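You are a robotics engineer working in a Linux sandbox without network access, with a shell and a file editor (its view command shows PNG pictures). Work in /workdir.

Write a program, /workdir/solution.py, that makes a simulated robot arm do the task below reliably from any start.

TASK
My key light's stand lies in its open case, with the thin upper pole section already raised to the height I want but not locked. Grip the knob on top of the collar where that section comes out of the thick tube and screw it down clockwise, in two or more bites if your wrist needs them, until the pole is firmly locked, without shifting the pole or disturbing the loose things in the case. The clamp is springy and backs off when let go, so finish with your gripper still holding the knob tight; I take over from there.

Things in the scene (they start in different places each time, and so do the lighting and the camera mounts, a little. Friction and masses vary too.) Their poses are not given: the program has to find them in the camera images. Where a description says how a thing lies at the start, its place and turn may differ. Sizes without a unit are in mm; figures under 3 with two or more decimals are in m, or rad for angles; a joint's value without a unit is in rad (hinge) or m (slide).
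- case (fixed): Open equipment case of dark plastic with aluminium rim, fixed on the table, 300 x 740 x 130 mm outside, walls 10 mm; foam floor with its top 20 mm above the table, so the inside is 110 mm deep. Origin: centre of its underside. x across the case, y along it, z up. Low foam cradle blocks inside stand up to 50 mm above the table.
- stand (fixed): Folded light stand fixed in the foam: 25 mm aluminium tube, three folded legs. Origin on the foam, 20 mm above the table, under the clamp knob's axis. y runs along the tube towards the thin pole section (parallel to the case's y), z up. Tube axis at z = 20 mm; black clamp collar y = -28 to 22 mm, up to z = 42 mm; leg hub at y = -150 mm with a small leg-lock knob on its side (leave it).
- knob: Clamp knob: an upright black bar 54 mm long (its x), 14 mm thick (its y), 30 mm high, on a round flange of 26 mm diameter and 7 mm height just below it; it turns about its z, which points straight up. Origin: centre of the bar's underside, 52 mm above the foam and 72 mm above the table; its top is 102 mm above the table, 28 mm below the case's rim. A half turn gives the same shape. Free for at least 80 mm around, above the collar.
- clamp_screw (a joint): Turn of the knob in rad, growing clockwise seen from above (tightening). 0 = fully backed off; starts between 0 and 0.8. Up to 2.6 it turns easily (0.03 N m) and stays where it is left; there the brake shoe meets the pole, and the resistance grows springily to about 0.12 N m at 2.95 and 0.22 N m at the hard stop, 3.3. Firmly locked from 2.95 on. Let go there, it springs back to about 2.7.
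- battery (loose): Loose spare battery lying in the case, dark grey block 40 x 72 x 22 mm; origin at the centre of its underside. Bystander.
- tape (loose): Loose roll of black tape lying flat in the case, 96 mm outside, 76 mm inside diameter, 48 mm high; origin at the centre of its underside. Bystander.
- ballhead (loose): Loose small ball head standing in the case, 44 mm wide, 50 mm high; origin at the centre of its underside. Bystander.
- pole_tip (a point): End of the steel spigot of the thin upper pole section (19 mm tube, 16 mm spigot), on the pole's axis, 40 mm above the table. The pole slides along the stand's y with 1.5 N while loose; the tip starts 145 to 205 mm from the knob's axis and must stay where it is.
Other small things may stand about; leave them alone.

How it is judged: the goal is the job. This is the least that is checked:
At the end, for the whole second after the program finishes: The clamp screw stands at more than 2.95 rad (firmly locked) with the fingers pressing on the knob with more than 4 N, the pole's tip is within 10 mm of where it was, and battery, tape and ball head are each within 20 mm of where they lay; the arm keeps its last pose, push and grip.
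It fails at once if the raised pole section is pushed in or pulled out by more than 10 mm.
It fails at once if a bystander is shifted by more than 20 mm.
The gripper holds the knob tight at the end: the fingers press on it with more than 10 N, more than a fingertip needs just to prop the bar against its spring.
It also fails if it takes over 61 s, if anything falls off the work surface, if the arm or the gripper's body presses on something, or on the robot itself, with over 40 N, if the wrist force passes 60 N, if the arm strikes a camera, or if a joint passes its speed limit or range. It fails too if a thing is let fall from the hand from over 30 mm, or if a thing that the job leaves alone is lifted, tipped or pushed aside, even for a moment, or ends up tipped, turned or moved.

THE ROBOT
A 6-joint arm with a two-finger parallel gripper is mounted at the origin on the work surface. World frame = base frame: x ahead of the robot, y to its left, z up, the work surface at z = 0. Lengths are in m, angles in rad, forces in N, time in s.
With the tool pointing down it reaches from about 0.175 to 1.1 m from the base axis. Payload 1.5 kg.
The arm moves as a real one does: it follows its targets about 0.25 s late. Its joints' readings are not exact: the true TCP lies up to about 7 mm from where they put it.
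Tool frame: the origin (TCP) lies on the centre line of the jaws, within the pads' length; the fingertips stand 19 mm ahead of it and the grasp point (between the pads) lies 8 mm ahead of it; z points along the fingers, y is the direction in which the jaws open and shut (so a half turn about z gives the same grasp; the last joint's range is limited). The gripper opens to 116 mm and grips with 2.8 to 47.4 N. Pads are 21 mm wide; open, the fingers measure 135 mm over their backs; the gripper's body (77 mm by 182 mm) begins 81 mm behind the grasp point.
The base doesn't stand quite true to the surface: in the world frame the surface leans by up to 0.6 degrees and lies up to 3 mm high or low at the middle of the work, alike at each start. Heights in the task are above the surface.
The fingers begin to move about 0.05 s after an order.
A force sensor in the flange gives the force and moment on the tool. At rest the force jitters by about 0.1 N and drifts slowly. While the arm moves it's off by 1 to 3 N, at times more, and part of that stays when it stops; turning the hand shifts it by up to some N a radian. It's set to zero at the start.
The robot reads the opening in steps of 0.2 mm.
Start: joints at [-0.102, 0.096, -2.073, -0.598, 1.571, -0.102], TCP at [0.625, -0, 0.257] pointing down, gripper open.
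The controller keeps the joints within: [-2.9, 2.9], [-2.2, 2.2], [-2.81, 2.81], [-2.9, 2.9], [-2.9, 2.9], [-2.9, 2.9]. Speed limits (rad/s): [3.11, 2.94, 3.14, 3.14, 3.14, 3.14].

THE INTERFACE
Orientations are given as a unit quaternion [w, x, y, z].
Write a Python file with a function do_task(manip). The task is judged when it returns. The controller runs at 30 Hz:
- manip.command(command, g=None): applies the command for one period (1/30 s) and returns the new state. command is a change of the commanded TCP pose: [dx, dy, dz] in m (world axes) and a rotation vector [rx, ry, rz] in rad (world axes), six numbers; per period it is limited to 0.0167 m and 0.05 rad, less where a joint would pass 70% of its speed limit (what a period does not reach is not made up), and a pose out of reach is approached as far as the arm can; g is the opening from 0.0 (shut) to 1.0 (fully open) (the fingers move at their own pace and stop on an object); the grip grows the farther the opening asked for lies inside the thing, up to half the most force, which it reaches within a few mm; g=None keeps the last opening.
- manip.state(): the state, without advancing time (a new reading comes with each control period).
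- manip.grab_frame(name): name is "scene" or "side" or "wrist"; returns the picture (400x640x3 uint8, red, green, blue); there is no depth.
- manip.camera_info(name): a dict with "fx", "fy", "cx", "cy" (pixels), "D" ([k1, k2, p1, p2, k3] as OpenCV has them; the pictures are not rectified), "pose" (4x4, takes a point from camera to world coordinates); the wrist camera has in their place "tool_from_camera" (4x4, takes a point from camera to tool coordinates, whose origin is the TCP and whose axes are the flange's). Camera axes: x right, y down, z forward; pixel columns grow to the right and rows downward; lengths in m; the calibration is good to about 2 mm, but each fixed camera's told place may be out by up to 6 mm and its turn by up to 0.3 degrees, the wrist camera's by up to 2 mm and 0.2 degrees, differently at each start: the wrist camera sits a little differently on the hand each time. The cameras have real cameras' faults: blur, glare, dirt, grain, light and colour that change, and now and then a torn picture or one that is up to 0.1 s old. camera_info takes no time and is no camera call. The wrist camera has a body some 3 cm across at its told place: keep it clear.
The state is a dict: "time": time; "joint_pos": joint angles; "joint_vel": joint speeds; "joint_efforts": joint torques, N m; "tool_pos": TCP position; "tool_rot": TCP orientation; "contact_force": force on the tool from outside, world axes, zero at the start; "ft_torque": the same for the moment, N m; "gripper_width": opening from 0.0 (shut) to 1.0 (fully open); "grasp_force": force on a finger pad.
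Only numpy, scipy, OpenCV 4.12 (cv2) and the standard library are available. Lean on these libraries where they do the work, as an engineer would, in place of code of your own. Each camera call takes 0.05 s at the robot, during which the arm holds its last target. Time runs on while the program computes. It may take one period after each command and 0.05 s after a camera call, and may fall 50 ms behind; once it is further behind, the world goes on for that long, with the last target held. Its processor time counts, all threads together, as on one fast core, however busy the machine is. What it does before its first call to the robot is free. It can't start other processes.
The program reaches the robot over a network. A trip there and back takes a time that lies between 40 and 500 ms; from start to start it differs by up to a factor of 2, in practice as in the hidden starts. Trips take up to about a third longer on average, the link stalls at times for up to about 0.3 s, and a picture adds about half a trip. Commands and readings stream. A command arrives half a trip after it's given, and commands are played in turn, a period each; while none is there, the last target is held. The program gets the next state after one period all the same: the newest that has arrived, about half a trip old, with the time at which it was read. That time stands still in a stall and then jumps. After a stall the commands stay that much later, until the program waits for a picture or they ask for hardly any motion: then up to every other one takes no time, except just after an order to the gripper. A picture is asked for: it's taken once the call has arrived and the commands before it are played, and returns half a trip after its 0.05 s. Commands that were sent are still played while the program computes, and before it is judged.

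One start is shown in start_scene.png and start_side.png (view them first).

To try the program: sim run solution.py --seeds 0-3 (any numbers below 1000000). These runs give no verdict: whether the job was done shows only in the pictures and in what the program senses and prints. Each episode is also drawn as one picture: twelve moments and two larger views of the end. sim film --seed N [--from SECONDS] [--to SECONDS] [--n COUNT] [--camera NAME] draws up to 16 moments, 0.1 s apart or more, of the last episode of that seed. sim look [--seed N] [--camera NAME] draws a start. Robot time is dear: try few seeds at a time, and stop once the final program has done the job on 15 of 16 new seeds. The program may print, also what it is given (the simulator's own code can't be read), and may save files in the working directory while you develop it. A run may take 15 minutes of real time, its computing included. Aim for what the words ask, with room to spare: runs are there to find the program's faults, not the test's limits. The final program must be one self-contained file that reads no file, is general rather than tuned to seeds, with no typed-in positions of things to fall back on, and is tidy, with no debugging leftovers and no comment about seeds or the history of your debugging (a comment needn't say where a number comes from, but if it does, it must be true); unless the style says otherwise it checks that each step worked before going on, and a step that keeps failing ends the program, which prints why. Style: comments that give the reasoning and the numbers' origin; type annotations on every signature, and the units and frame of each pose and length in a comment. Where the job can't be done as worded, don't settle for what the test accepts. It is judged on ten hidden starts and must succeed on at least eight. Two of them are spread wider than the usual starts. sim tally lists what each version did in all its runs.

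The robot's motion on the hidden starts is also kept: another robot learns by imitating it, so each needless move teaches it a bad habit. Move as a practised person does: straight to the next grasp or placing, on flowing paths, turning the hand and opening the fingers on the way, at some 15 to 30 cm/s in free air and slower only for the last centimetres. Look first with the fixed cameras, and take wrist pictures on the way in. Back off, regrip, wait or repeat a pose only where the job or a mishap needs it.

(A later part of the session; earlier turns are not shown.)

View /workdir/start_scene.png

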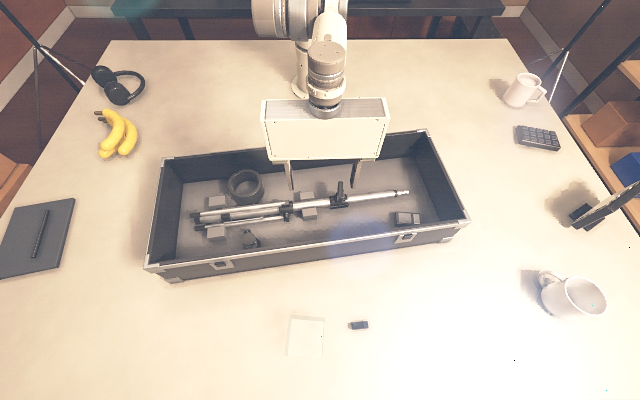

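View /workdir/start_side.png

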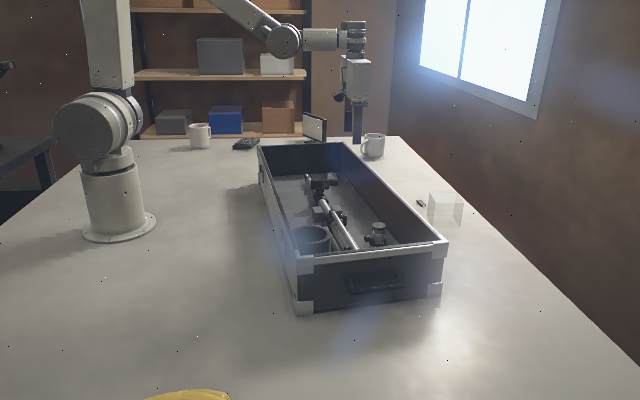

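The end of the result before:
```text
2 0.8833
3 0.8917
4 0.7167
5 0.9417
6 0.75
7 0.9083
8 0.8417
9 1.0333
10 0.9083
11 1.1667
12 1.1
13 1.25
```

```bash
cd /workdir; cat > v1.py <<'E'
import pickle, numpy as np, cv2, time
from scipy.spatial.transform import Rotation as R
from scipy.optimize import minimize
def pose(s):
    T=np.eye(4); q=s['tool_rot']; T[:3,:3]=R.from_quat(q,scalar_first=True).as_matrix(); T[:3,3]=s['tool_pos']; return T
class View:
    def __init__(s,img,info,T):
        s.img=img; s.info=info; s.T=T
        g=cv2.cvtColor(img,cv2.COLOR_RGB2GRAY).astype(np.float32)
        s.g=np.log(cv2.GaussianBlur(g,(0,0),0.6)+12)
    def proj(s,P):
        c=(P-s.T[:3,3])@s.T[:3,:3]; z=np.maximum(c[...,2],1e-3); x=c[...,0]/z;y=c[...,1]/z; r=x*x+y*y; D=s.info['D']
        k=1+D[0]*r+D[1]*r*r
        return np.stack([s.info['fx']*x*k+s.info['cx'],s.info['fy']*y*k+s.info['cy']],-1).astype(np.float32)
    def top(s,c,yaw,z,hx,hy,res,src=None):
        x,y=np.meshgrid(np.arange(-round(hx/res),round(hx/res)+1)*res,np.arange(-round(hy/res),round(hy/res)+1)*res,indexing='ij')
        P=np.stack([c[0]+x*np.cos(yaw)-y*np.sin(yaw),c[1]+x*np.sin(yaw)+y*np.cos(yaw),x*0+z],-1)
        return cv2.remap(s.g if src is None else src,s.proj(P),None,cv2.INTER_LINEAR if src is None else cv2.INTER_CUBIC,borderMode=cv2.BORDER_REPLICATE)
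    def at(s,P):
        return cv2.remap(s.g,s.proj(P)[None],None,cv2.INTER_LINEAR,borderMode=cv2.BORDER_REPLICATE)[0]
def load(n):
    d=pickle.load(open(f'data/s{n}.pkl','rb'))
    return [View(d['scene'],d['scene_info'],d['scene_info']['pose']),View(d['side'],d['side_info'],d['side_info']['pose']),View(d['wrist'],d['wrist_info'],pose(d['state'])@d['wrist_info']['tool_from_camera'])]
def rim(ins):
    a=np.linspace(-1,1,60)*0.34; b=np.linspace(-1,1,25)*0.12; X=.15-ins;Y=.37-ins
    return np.vstack([np.c_[a*0+X,a],np.c_[a*0-X,a],np.c_[b,b*0+Y],np.c_[b,b*0-Y]])
def place(p,pts,z):
    c,s=np.cos(p[2]),np.sin(p[2]); return np.c_[p[0]+c*pts[:,0]-s*pts[:,1],p[1]+s*pts[:,0]+c*pts[:,1],np.full(len(pts),z)]
def case(v):
    res=.008; best=(-9,)
    t=np.zeros((2*52+1,2*52+1),np.float32)
    top=v[0].top((.6,0),0,.13,.65,.8,res,cv2.GaussianBlur(v[0].g,(0,0),1.0))
    for yaw in np.radians(np.arange(-90,90,2)):
        sc=0
        t=np.zeros((105,105),np.float32)
        for ins,w in ((0.002,1),(.022,-1)):
            P=np.rint(place((0,0,yaw),rim(ins),0)[:,:2]/res).astype(int)+52
            np.add.at(t,(P[:,0],P[:,1]),w/170)
        m=cv2.matchTemplate(top,t,cv2.TM_CCORR); _,mx,_,l=cv2.minMaxLoc(m)
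        if mx>best[0]: best=(mx,.6+(l[1]+52-round(.65/res))*res,(l[0]+52-100)*res,yaw)
    def f(p): return -np.mean(np.tanh(v[0].at(place(p,rim(.005),.13))-v[0].at(place(p,rim(.015),.13))))
    p=np.array(best[1:]); r=minimize(f,p,method='Nelder-Mead',options=dict(initial_simplex=np.vstack([p,p+np.diag([.006,.006,.02])]),xatol=3e-4,fatol=1e-3))
    return r.x,best[0],-r.fun
if __name__=='__main__':
    out=[]
    for n in range(14):
        v=load(n); t=time.time(); p,a,b=case(v); print(n,p.round(3),round(a,2),round(b,2),time.time()-t)
        im=v[0].top(p,p[2],.045,.16,.4,.00125,v[0].img).copy()
        cv2.line(im,(0,128),(640,128),(255,0,0),1); cv2.line(im,(320,0),(320,256),(255,0,0),1)
        im0=v[0].img.copy()
        for q in v[0].proj(place(p,rim(.005),.13)): im0[int(np.clip(round(q[1]),0,399)),int(round(q[0]))]=(255,0,0)
        out.append(np.hstack([im,cv2.resize(im0[80:,100:580],(385,257))]))
    cv2.imwrite('m.png',np.vstack([np.hstack(out[i:i+2]) for i in range(0,14,2)])[...,::-1])
E
python3 v1.py
```

View /workdir/m.png

```text
0 [0.504 0.015 0.082] 0.43 0.24 0.13889527320861816
1 [0.691 0.104 0.372] 0.6 0.43 0.12909746170043945
2 [ 0.574  0.    -0.086] 0.53 0.33 0.139115571975708
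3 [ 0.688 -0.062  0.112] 0.77 0.45 0.13263487815856934
4 [ 0.603 -0.055 -0.237] 0.73 0.4 0.1374061107635498
5 [ 0.584 -0.058 -0.399] 0.6 0.36 0.13674426078796387
6 [ 0.593 -0.146 -0.195] 0.48 0.3 0.12431144714355469
7 [0.656 0.141 0.539] 0.6 0.46 0.1326456069946289
8 [ 0.533 -0.181 -0.208] 0.71 0.53 0.1225881576538086
9 [ 0.7   -0.001  0.501] 0.74 0.44 0.12766575813293457
10 [ 0.619 -0.156 -0.447] 0.75 0.46 0.134063720703125
11 [ 0.438 -0.062 -0.294] 0.48 0.28 0.13504910469055176
12 [0.548 0.062 0.569] 0.59 0.46 0.13835406303405762
13 [ 0.507 -0.235 -0.516] 0.76 0.42 0.13652324676513672
```

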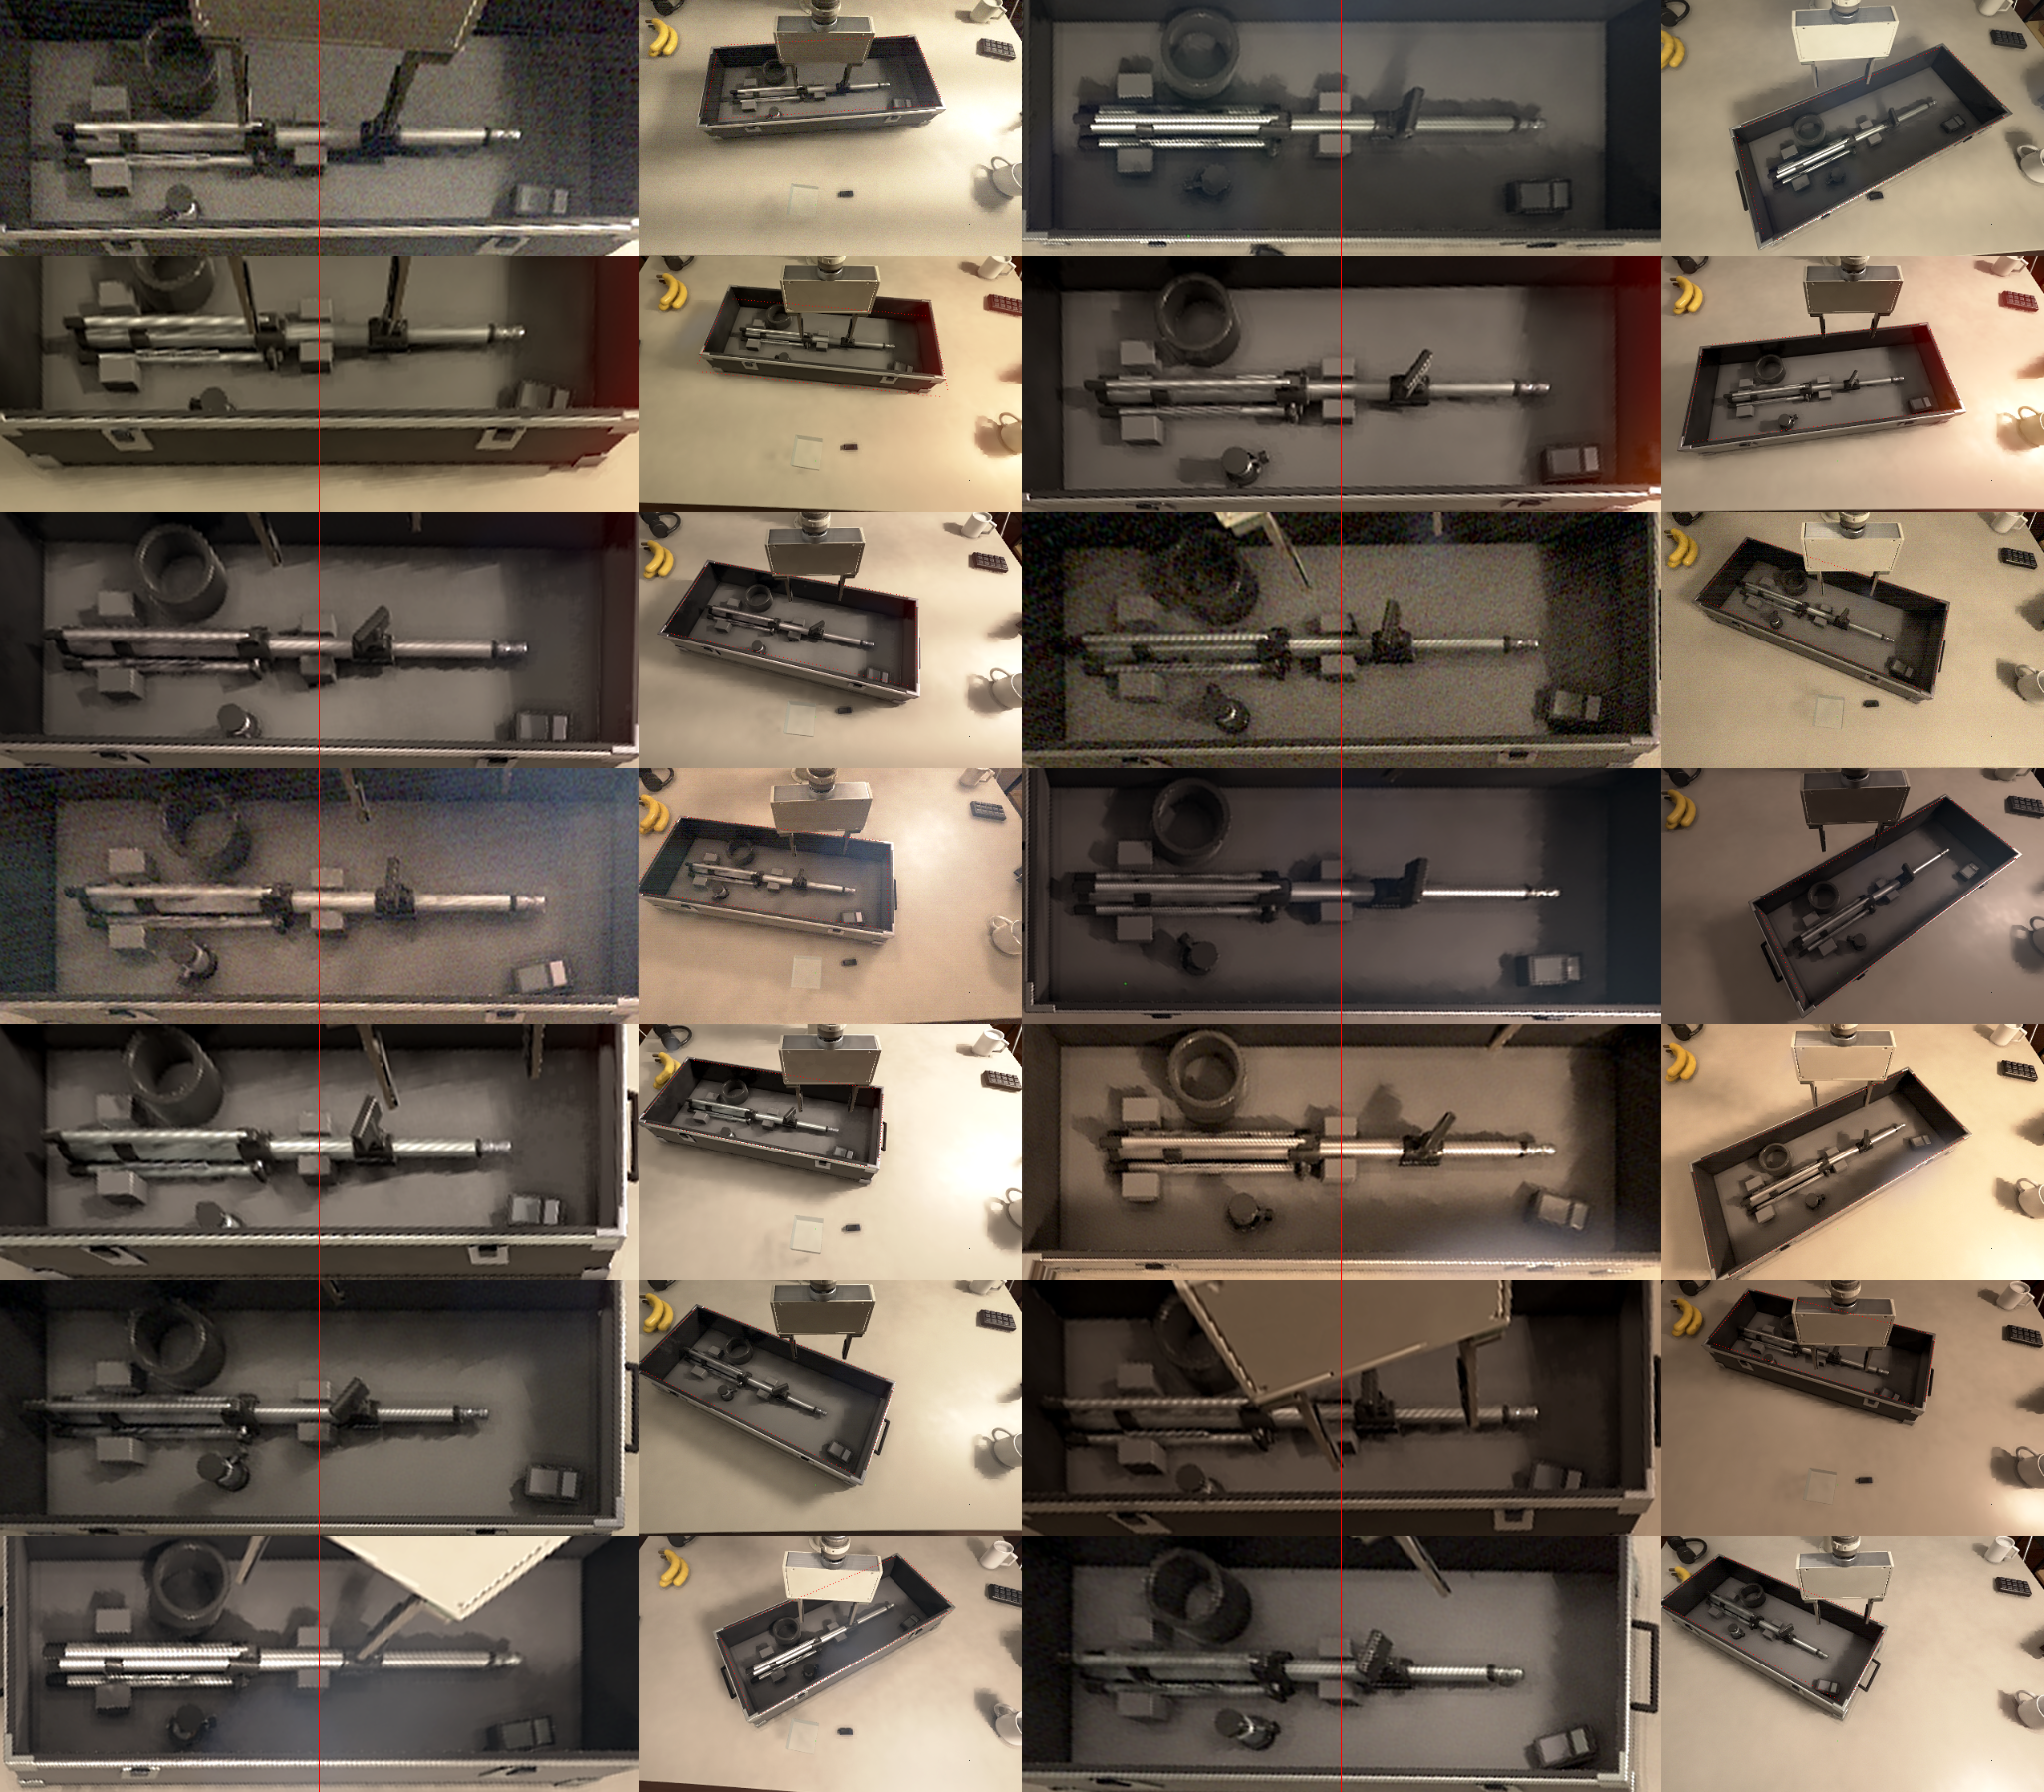

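```bash
cd /workdir; cat > v2.py <<'E'
from v1 import *
def case(v):
    res=.008; best=(-9,)
    def at(w,P): return w.at(P)
    tops=[w.top((.6,0),0,.13,.8,.8,res,cv2.GaussianBlur(w.g,(0,0),0.7)) for w in v[:2]]
    cands=[]
    for yaw in np.radians(np.arange(-90,90,2)):
        t=np.zeros((105,105),np.float32)
        for ins,w in ((0.003,1),(.022,-1)):
            P=np.rint(place((0,0,yaw),rim(ins),0)[:,:2]/res).astype(int)+52
            np.add.at(t,(P[:,0],P[:,1]),w/170)
        m=cv2.matchTemplate(tops[0]+tops[1],t,cv2.TM_CCORR); _,mx,_,l=cv2.minMaxLoc(m)
        cands.append((mx,.6+(l[1]+52-100)*res,(l[0]+52-100)*res,yaw))
    cands.sort(reverse=True)
    def f(p): return -np.mean([np.tanh(2*(w.at(place(p,rim(.004),.13))-w.at(place(p,rim(.017),.13)))) for w in v[:2]])
    best=cands[0]
    p=np.array(best[1:]); r=minimize(f,p,method='Nelder-Mead',options=dict(initial_simplex=np.vstack([p,p+np.diag([.006,.006,.02])]),xatol=3e-4,fatol=1e-3))
    far=[c[0] for c in cands if abs(c[3]-best[3])>.1]
    return r.x,best[0],far[0],-r.fun
if __name__=='__main__':
    out=[]
    for n in range(14):
        v=load(n); t=time.time(); p,a,a2,b=case(v); print(n,p.round(3),round(a,2),round(a2,2),round(b,2),time.time()-t)
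        if n in(3,4,5,6,9,10):
            out.append(np.hstack([v[2].top(p,p[2],.045,.08,.3,.0006,v[2].img)]))
    cv2.imwrite('m.png',np.vstack([np.hstack(out[i:i+2]) for i in range(0,6,2)])[...,::-1])
E
python3 v2.py
```

View /workdir/m.png

```text
0 [0.524 0.019 0.085] 1.02 0.57 0.57 0.13333845138549805
1 [0.695 0.08  0.353] 1.0 0.59 0.52 0.14568209648132324
2 [ 0.517  0.007 -0.084] 1.23 0.77 0.71 0.1468825340270996
3 [ 0.689 -0.069  0.113] 1.54 0.82 0.66 0.15813040733337402
4 [ 0.617 -0.058 -0.25 ] 1.13 0.58 0.68 0.16973614692687988
5 [ 0.582 -0.054 -0.403] 1.19 0.8 0.52 0.16649723052978516
6 [ 0.595 -0.13  -0.201] 1.04 0.55 0.52 0.16714048385620117
7 [0.656 0.139 0.537] 1.13 0.64 0.69 0.17310762405395508
8 [ 0.517 -0.184 -0.206] 1.24 0.7 0.56 0.17263126373291016
9 [ 0.697 -0.002  0.482] 1.34 0.68 0.72 0.16671204566955566
10 [ 0.617 -0.154 -0.458] 1.12 0.52 0.56 0.14912962913513184
11 [ 0.438 -0.064 -0.297] 0.83 0.57 0.42 0.15708303451538086
12 [0.545 0.061 0.575] 1.1 0.67 0.64 0.16684222221374512
13 [ 0.506 -0.234 -0.552] 1.41 0.9 0.57 0.15784716606140137
```

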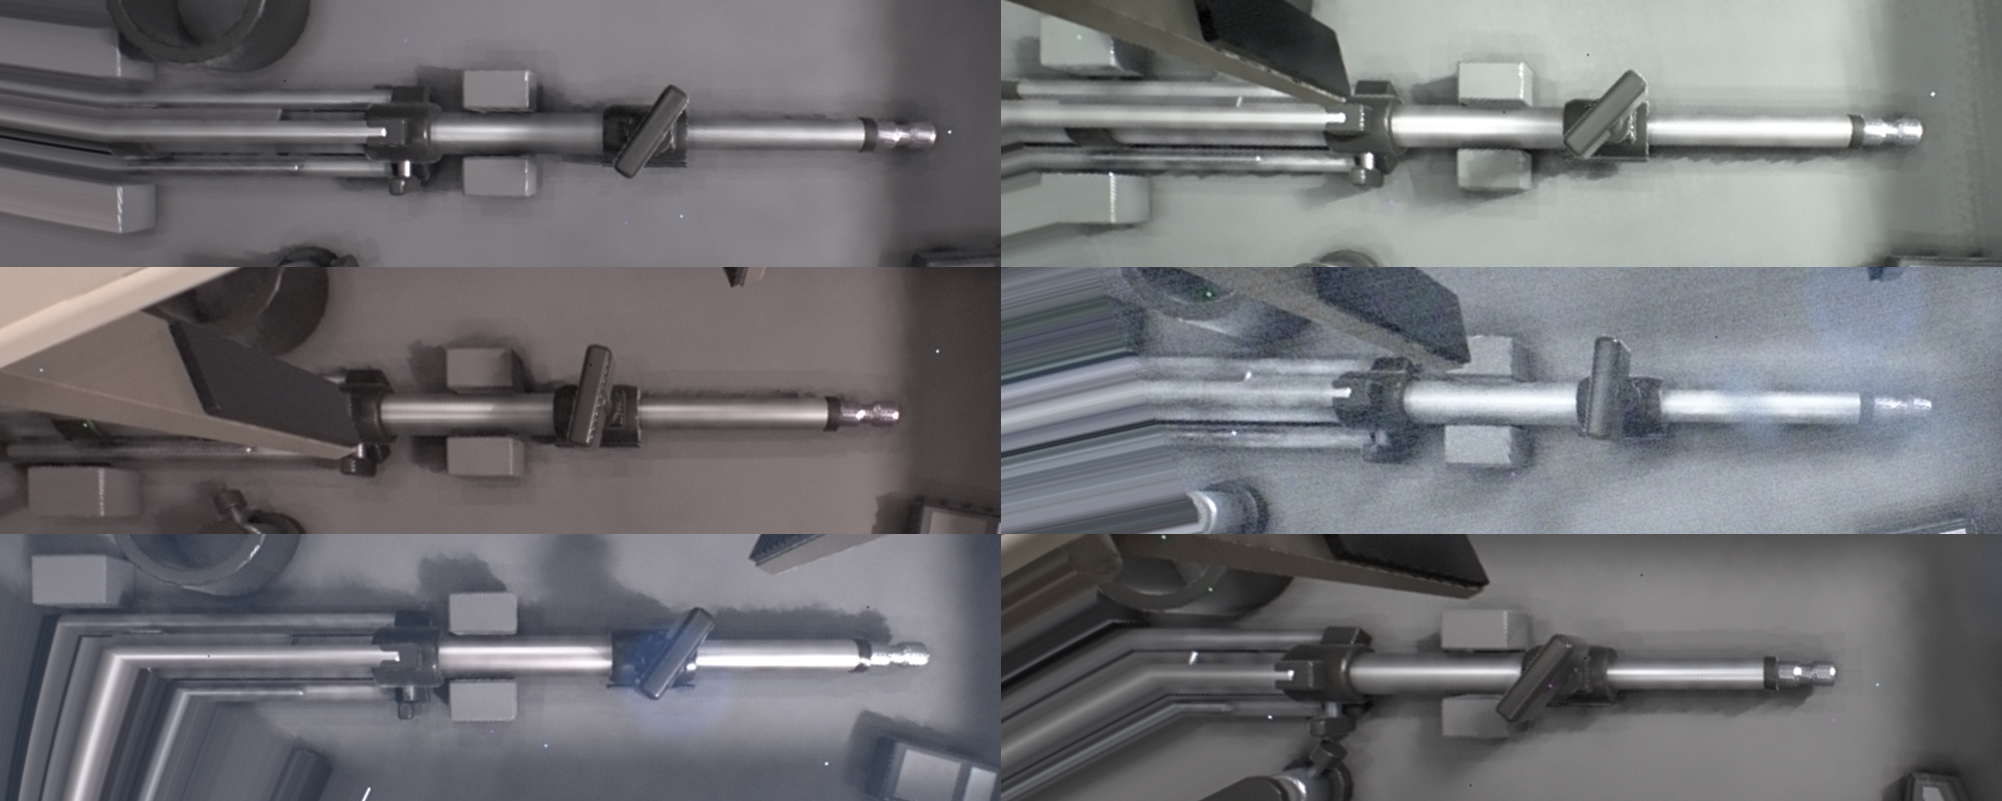

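```bash
cd /workdir; cat > vis.py <<'E'
from __future__ import annotations
from dataclasses import dataclass
from itertools import product
from typing import Any
import cv2, numpy as np
from scipy.optimize import minimize
from scipy.spatial.transform import Rotation
Array=np.ndarray
CASE_HALF=(.15,.37); RIM_Z=.13; TUBE_Z=.045
def tool_pose(state):
    pose=np.eye(4); pose[:3,:3]=Rotation.from_quat(state['tool_rot'],scalar_first=True).as_matrix(); pose[:3,3]=state['tool_pos']; return pose
def place(pose,pts):
    c,s=np.cos(pose[2]),np.sin(pose[2])
    return np.stack([pose[0]+c*pts[...,0]-s*pts[...,1],pose[1]+s*pts[...,0]+c*pts[...,1],pts[...,2]],-1)
def box(lo,hi): return np.array(list(product(*zip(lo,hi))))
class View:
    def __init__(self,image,info,state):
        self.img=image; self.info=info; tool=tool_pose(state); self.tool=tool
        self.pose=info['pose'] if 'pose' in info else tool@info['tool_from_camera']
        grey=cv2.cvtColor(image,cv2.COLOR_RGB2GRAY).astype(np.float32)
        self.shade=np.log(cv2.GaussianBlur(grey,(0,0),.7)+12)
        self.clear=np.ones(grey.shape,np.float32)
        gap=state['gripper_width']*.058
        parts=[box((-.04,-.093,-.14),(.04,.093,-.07)),box((-.012,gap-.002,-.07),(.012,gap+.013,.021)),box((-.012,-gap-.013,-.07),(.012,-gap+.002,.021))]
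        for p in parts:
            px=self.project(p@tool[:3,:3].T+tool[:3,3],False)
            cv2.fillConvexPoly(self.clear,cv2.convexHull(px.astype(np.int32)),0)
    def project(self,pts,distort=True):
        c=(pts-self.pose[:3,3])@self.pose[:3,:3]
        xy=c[...,:2]/np.maximum(c[...,2:],.01)
        if distort:
            r=np.minimum((xy**2).sum(-1,keepdims=True),4); D=self.info['D']
            xy=xy*(1+r*(D[0]+r*(D[1]+r*D[4])))
        i=self.info
        return (xy*(i['fx'],i['fy'])+(i['cx'],i['cy'])).astype(np.float32)
    def sample(self,pts):
        px=self.project(pts).reshape(-1,pts.shape[-2],2)
        return (cv2.remap(self.shade,px,None,cv2.INTER_LINEAR,borderMode=cv2.BORDER_REPLICATE).reshape(pts.shape[:-1]),
                cv2.remap(self.clear,px,None,cv2.INTER_NEAREST).reshape(pts.shape[:-1]))
    def colour(self,pts): return cv2.remap(self.img,self.project(pts),None,cv2.INTER_CUBIC)
def grid(hx,hy,step,z):
    nx,ny=round(hx/step),round(hy/step)
    x,y=np.mgrid[-nx:nx+1,-ny:ny+1]*step
    return np.stack([x,y,np.full_like(x,z)],-1)
def rim(inset):
    a=np.linspace(-.34,.34,60); b=np.linspace(-.12,.12,25); X=.15-inset;Y=.37-inset
    p=np.vstack([np.c_[a*0+X,a],np.c_[a*0-X,a],np.c_[b,b*0+Y],np.c_[b,b*0-Y]])
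    return np.c_[p,np.full(len(p),RIM_Z)]
def best_match(plan,template,pts):
    _,score,_,(col,row)=cv2.minMaxLoc(cv2.matchTemplate(plan,template,cv2.TM_CCORR))
    return score,pts[row+template.shape[0]//2,col+template.shape[1]//2]
def polish(f,p,steps):
    steps=np.array(steps)
    r=minimize(lambda u:-f(p+u*steps),np.zeros(len(p)),method='Nelder-Mead',options=dict(initial_simplex=np.vstack([np.zeros(len(p)),np.eye(len(p))]),xatol=.03,fatol=1e-3))
    return p+r.x*steps,-r.fun
def find_case(views):
    step=.008; pts=place((.6,0,0),grid(.8,.8,step,RIM_Z))
    plan=sum(v.sample(pts)[0] for v in views); best=(-9,None)
    for yaw in np.radians(np.arange(-90,90,2)):
        t=np.zeros((105,105),np.float32)
        for ins,w in ((.003,1),(.022,-1)):
            c=np.rint(place((0,0,yaw),rim(ins))[:,:2]/step).astype(int)+52
            np.add.at(t,tuple(c.T),w)
        s,at=best_match(plan,t,pts)
        if s>best[0]: best=(s,np.array([at[0],at[1],yaw]))
    a,b=rim(.004),rim(.017)
    return polish(lambda p:np.mean([np.tanh(2*(v.sample(place(p,a))[0]-v.sample(place(p,b))[0])) for v in views]),best[1],(.006,.006,.02))
def stand_template(step):
    g=grid(.04,.18,step,0); x,y=np.abs(g[...,0]),g[...,1]
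    t=np.zeros(x.shape,np.float32)
    t[(x<.009)&(y>-.13)&(y<.10)]=1
    t[(x<.016)&(y>-.028)&(y<.022)]=-1
    t[(x<.018)&(y>-.165)&(y<-.13)]=-1
    t=cv2.GaussianBlur(t,(0,0),1); t-=cv2.GaussianBlur(t,(0,0),.015/step,borderType=cv2.BORDER_CONSTANT)
    return t/np.abs(t).sum()
def find_stand(views,case):
    step=.002; t=stand_template(step); res=[]
    for turn,d in product((0,np.pi),(-.03,-.015,0,.015,.03)):
        yaw=case[2]+turn+d
        pts=place((case[0],case[1],yaw),grid(.12,.38,step,TUBE_Z)); plan=0;seen=0
        for v in views:
            sh,cl=v.sample(pts)
            mean=cv2.GaussianBlur(sh*cl,(0,0),8)/(cv2.GaussianBlur(cl,(0,0),8)+1e-3)
            plan=plan+np.tanh(3*(sh-mean))*cl; seen=seen+cl
        s,at=best_match(plan/np.maximum(seen,1),t,pts)
        res.append((s,np.array([at[0],at[1],yaw])))
    s,p=max(res,key=lambda r:r[0])
    return p,s,max(r[0] for r in res if abs(r[1][2]-p[2])>1)
E
cat > t1.py <<'E'
from vis import *
import pickle,time
def load(n):
    d=pickle.load(open(f'data/s{n}.pkl','rb'))
    return [View(d[c],d[c+'_info'],d['state']) for c in ('scene','side','wrist')]
if __name__=='__main__':
  out=[]
  for n in range(14):
    v=load(n); t=time.time(); c,s=find_case(v[:2]); t1=time.time(); p,a,b=find_stand([v[0],v[2]],c)
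    print(n,c.round(3),round(s,2),p.round(3),round(a,2),round(b,2),round(t1-t,2),round(time.time()-t1,2))
    ims=[]
    for w in v:
        im=w.colour(place(p,grid(.06,.06,.0006,.09))); im=(im*(.5+.5*w.sample(place(p,grid(.06,.06,.0006,.09)))[1])[...,None]*1.6).clip(0,255).astype(np.uint8); cv2.circle(im,(100,100),3,(255,0,0),-1); ims.append(im)
    out.append(np.hstack(ims))
  out.append(out[0]*0)
  cv2.imwrite('m.png',np.vstack([np.hstack(out[i:i+3]) for i in range(0,15,3)])[...,::-1])
E
python3 t1.py
```

View /workdir/m.png

```text
0 [0.524 0.018 0.086] 0.57 [0.508 0.093 0.086] 0.41 0.36 0.16 0.1
1 [0.695 0.08  0.353] 0.52 [0.659 0.165 0.368] 0.28 0.28 0.16 0.1
2 [ 0.517  0.006 -0.084] 0.7 [ 0.517  0.093 -0.069] 0.41 0.35 0.14 0.09
3 [ 0.689 -0.069  0.113] 0.65 [0.682 0.022 0.098] 0.28 0.27 0.15 0.08
4 [ 0.617 -0.058 -0.249] 0.69 [ 0.627  0.008 -0.249] 0.4 0.33 0.15 0.09
5 [ 0.582 -0.054 -0.404] 0.53 [ 0.613 -0.002 -0.389] 0.39 0.36 0.15 0.09
6 [ 0.595 -0.13  -0.201] 0.52 [ 0.616 -0.054 -0.216] 0.35 0.3 0.14 0.08
7 [0.656 0.139 0.537] 0.68 [0.618 0.194 0.507] 0.35 0.33 0.14 0.08
8 [ 0.517 -0.183 -0.204] 0.55 [ 0.541 -0.112 -0.204] 0.52 0.44 0.14 0.09
9 [ 0.697 -0.002  0.483] 0.71 [0.653 0.074 3.624] 0.37 0.36 0.14 0.09
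10 [ 0.617 -0.153 -0.457] 0.56 [ 0.644 -0.113 -0.457] 0.35 0.32 0.15 0.09
11 [ 0.438 -0.064 -0.298] 0.42 [ 0.421 -0.253 -0.283] 0.21 0.18 0.15 0.09
12 [0.545 0.061 0.575] 0.64 [0.513 0.107 0.575] 0.35 0.32 0.14 0.09
13 [ 0.508 -0.234 -0.541] 0.58 [ 0.543 -0.185 -0.526] 0.43 0.39 0.15 0.09
```

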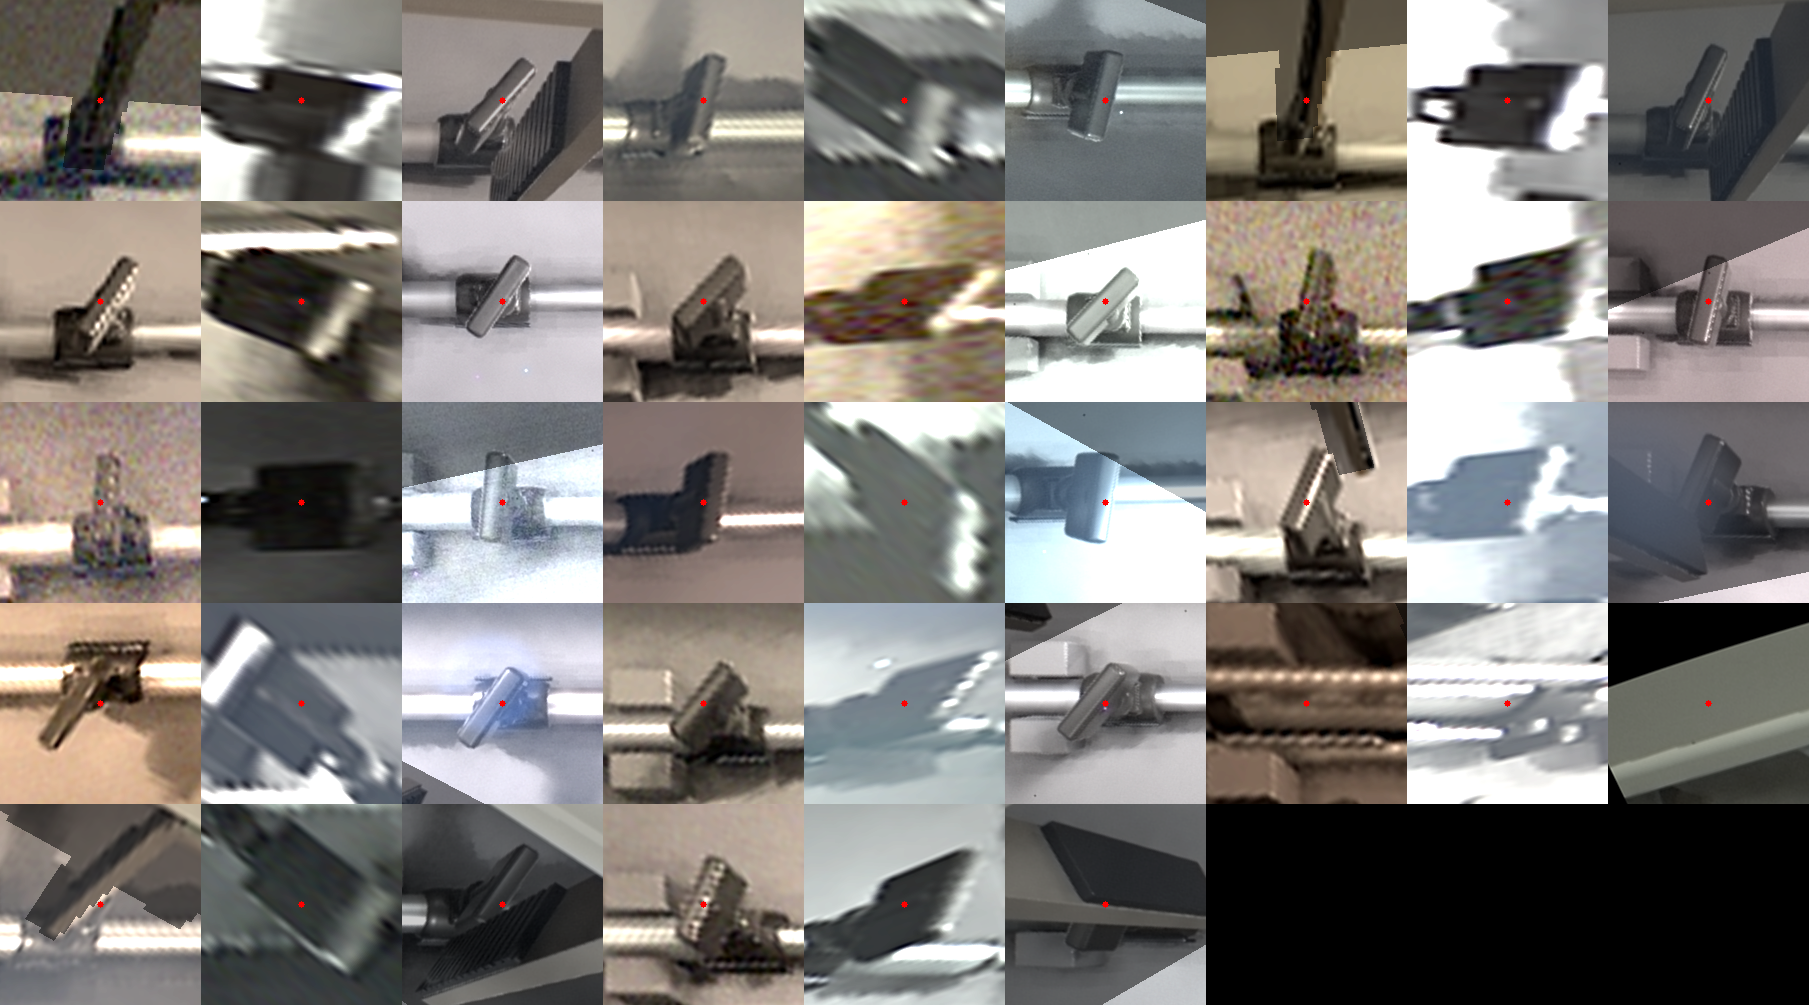

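```bash
cd /workdir; python3 - <<'E'
s=open('vis.py').read()
s=s.replace("""parts=[box((-.04,-.093,-.14),(.04,.093,-.07)),box(""","""parts=[box(""")
s=s.replace("""        for p in parts:
""","""        if 'pose' in info: parts.append(box((-.039,-.091,-.17),(.039,.091,-.073)))
        else: self.clear[330:]=0
        for p in parts:
""")
s=s[:s.index('def stand_template')]+'''
def stand_template(step):
    g=grid(.05,.36,step,0); x,y=np.abs(g[...,0]),g[...,1]
    t=np.zeros(x.shape,np.float32)
    t[(x<.009)&(y>-.13)&(y<.10)]=1
    t[(x<.012)&(y>-.35)&(y<-.17)]=.5
    t[(x<.017)&(y>-.028)&(y<.022)]=-1.5
    t[(x<.02)&(y>-.165)&(y<-.13)]=-1.5
    t=cv2.GaussianBlur(t,(0,0),1); t-=cv2.GaussianBlur(t,(0,0),.015/step,borderType=cv2.BORDER_CONSTANT)
    return t/np.abs(t).sum()
def find_stand(views,case):
    step=.002; t=stand_template(step); res=[]
    for turn,d in product((0,np.pi),(-.03,-.015,0,.015,.03)):
        yaw=case[2]+turn+d
        pts=place((case[0],case[1],yaw),grid(.05+.07,.36+.09,step,TUBE_Z)+(0,.08,0)); plan=0;seen=0
        for v in views:
            sh,cl=v.sample(pts)
            mean=cv2.GaussianBlur(sh*cl,(0,0),8)/(cv2.GaussianBlur(cl,(0,0),8)+1e-3)
            plan=plan+np.tanh(3*(sh-mean))*cl; seen=seen+cl
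        s,at=best_match(plan/np.maximum(seen,1),t,pts)
        res.append((s,np.array([at[0],at[1],yaw])))
    s,p=max(res,key=lambda r:r[0])
    return p,s,max(r[0] for r in res if abs(r[1][2]-p[2])>1)
BAR=np.array([.054,.014,.030]); BAR_TOP=.102; ROUND=.003
def outline(v,bar,n=120):
    """bar = x,y,yaw,ztop"""
    r=ROUND
    c=place(bar,box((-BAR[0]/2+r,-BAR[1]/2+r,bar[3]-BAR[2]+r),(BAR[0]/2-r,BAR[1]/2-r,bar[3]-r)))
    px=v.project(c); idx=cv2.convexHull(px,returnPoints=False)[:,0]
    rad=r*v.info['fx']/((c-v.pose[:3,3])@v.pose[:3,2])
    a=np.c_[px,rad][idx]; b=np.roll(a,-1,0); d=(b-a)[:,:2]; L=np.linalg.norm(d,axis=1)+1e-9
    s=(np.arange(n)+.5)/n*L.sum(); e=np.searchsorted(np.cumsum(L),s); u=(s-(np.cumsum(L)-L)[e])/L[e]
    nor=(d/L[:,None])[e]@np.array([[0,-1],[1,0]])
    p=a[e]+(b-a)[e]*u[:,None]
    return (p[:,:2]+nor*p[:,2:]).astype(np.float32),nor.astype(np.float32)
def edge(v,px,nor,k=6):
    px=px.reshape(-1,len(nor),2)
    f=lambda im,q,m=cv2.INTER_LINEAR: cv2.remap(im,q,None,m)
    d=f(v.shade,px+nor)-f(v.shade,px-nor)
    t=nor[:,::-1]*np.float32([1,-1])
    dt=f(v.shade,px+t)-f(v.shade,px-t)
    return ((np.tanh(k*np.abs(d))-np.tanh(k*np.abs(dt)))*f(v.clear,px,cv2.INTER_NEAREST)).mean(1)
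def scan(v,stand,yaws,reach,step):
    pts=place(stand,grid(reach,reach,step,BAR_TOP)).reshape(-1,3)
    shift=v.project(pts)-v.project(np.array([stand[0],stand[1],BAR_TOP]))
    sc=[]
    for y in yaws:
        px,nor=outline(v,(stand[0],stand[1],y,BAR_TOP),80)
        sc.append(edge(v,px+shift[:,None],nor))
    sc=np.array(sc); return sc.max(1),pts[sc.argmax(1)]
'''
open('vis.py','w').write(s)
E
cat > t2.py <<'E'
from t1 import *
out=[]
for n in range(14):
    v=load(n); t=time.time(); c,s=find_case(v[:2]); t1=time.time(); p,a,b=find_stand([v[0],v[2]],c); t2=time.time()
    S=np.arange(-.1,.95,.05); r=[scan(w,p,p[2]-S,.012,.001) for w in v]
    print(n,p.round(3),round(a,2),round(b,2),[(float(S[x[0].argmax()].round(2)),round(float(x[0].max()),2)) for x in r],S[sum(x[0] for x in r).argmax()].round(2),round(time.time()-t2,2))
    ims=[]
    for w,x in zip(v,r):
        i=x[0].argmax(); px,_=outline(w,(*x[1][i][:2],p[2]-S[i],BAR_TOP),50); c0=px.mean(0); k=2.5 if w is v[2] else 5
        im=cv2.warpAffine(w.img,np.array([[k,0,100-k*c0[0]],[0,k,100-k*c0[1]]]),(200,200),flags=cv2.INTER_CUBIC); im=cv2.convertScaleAbs(im,alpha=110/(im.mean()+1))
        for q in (px-c0)*k+100: cv2.circle(im,tuple(np.rint(q).astype(int)),1,(255,0,0),-1)
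        ims.append(im)
    out.append(np.hstack(ims))
out.append(out[0]*0)
cv2.imwrite('m.png',np.vstack([np.hstack(out[i:i+3]) for i in range(0,15,3)])[...,::-1])
E
python3 t2.py
```

View /workdir/m.png

```text
0 [0.51  0.091 0.056] 0.34 0.28 [(0.85, 0.13), (0.7, 0.25), (0.65, 0.47)] 0.6 0.09
1 [0.661 0.165 0.368] 0.29 0.25 [(0.3, 0.32), (0.5, 0.35), (0.3, 0.4)] 0.3 0.1
2 [ 0.517  0.091 -0.114] 0.29 0.24 [(0.1, 0.26), (0.55, 0.31), (0.4, 0.51)] 0.4 0.1
3 [0.682 0.022 0.098] 0.28 0.23 [(0.6, 0.38), (0.5, 0.41), (0.6, 0.46)] 0.6 0.09
4 [ 0.629  0.008 -0.279] 0.36 0.29 [(0.75, 0.48), (0.75, 0.38), (0.75, 0.44)] 0.75 0.1
5 [ 0.613 -0.002 -0.404] 0.37 0.27 [(0.25, 0.4), (0.3, 0.5), (0.25, 0.48)] 0.25 0.1
6 [ 0.615 -0.056 -0.216] 0.32 0.28 [(0.05, 0.35), (0.35, 0.39), (0.1, 0.35)] 0.1 0.09
7 [0.618 0.194 0.507] 0.34 0.28 [(0.25, 0.52), (-0.1, 0.25), (0.35, 0.37)] 0.25 0.09
8 [ 0.538 -0.112 -0.234] 0.32 0.28 [(0.35, 0.42), (0.5, 0.42), (0.35, 0.36)] 0.35 0.09
9 [0.647 0.085 0.483] 0.35 0.29 [(0.45, 0.38), (0.75, 0.39), (0.65, 0.28)] 0.65 0.09
10 [ 0.644 -0.115 -0.472] 0.34 0.26 [(0.7, 0.41), (0.7, 0.28), (0.7, 0.4)] 0.7 0.1
11 [ 0.456 -0.026 -0.328] 0.19 0.18 [(-0.1, 0.06), (0.1, 0.48), (0.05, 0.11)] 0.05 0.09
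12 [0.511 0.106 0.545] 0.32 0.28 [(0.85, 0.3), (0.5, 0.44), (0.8, 0.31)] 0.8 0.09
13 [ 0.545 -0.186 -0.556] 0.39 0.31 [(0.2, 0.38), (0.5, 0.53), (0.45, 0.16)] 0.45 0.09
```

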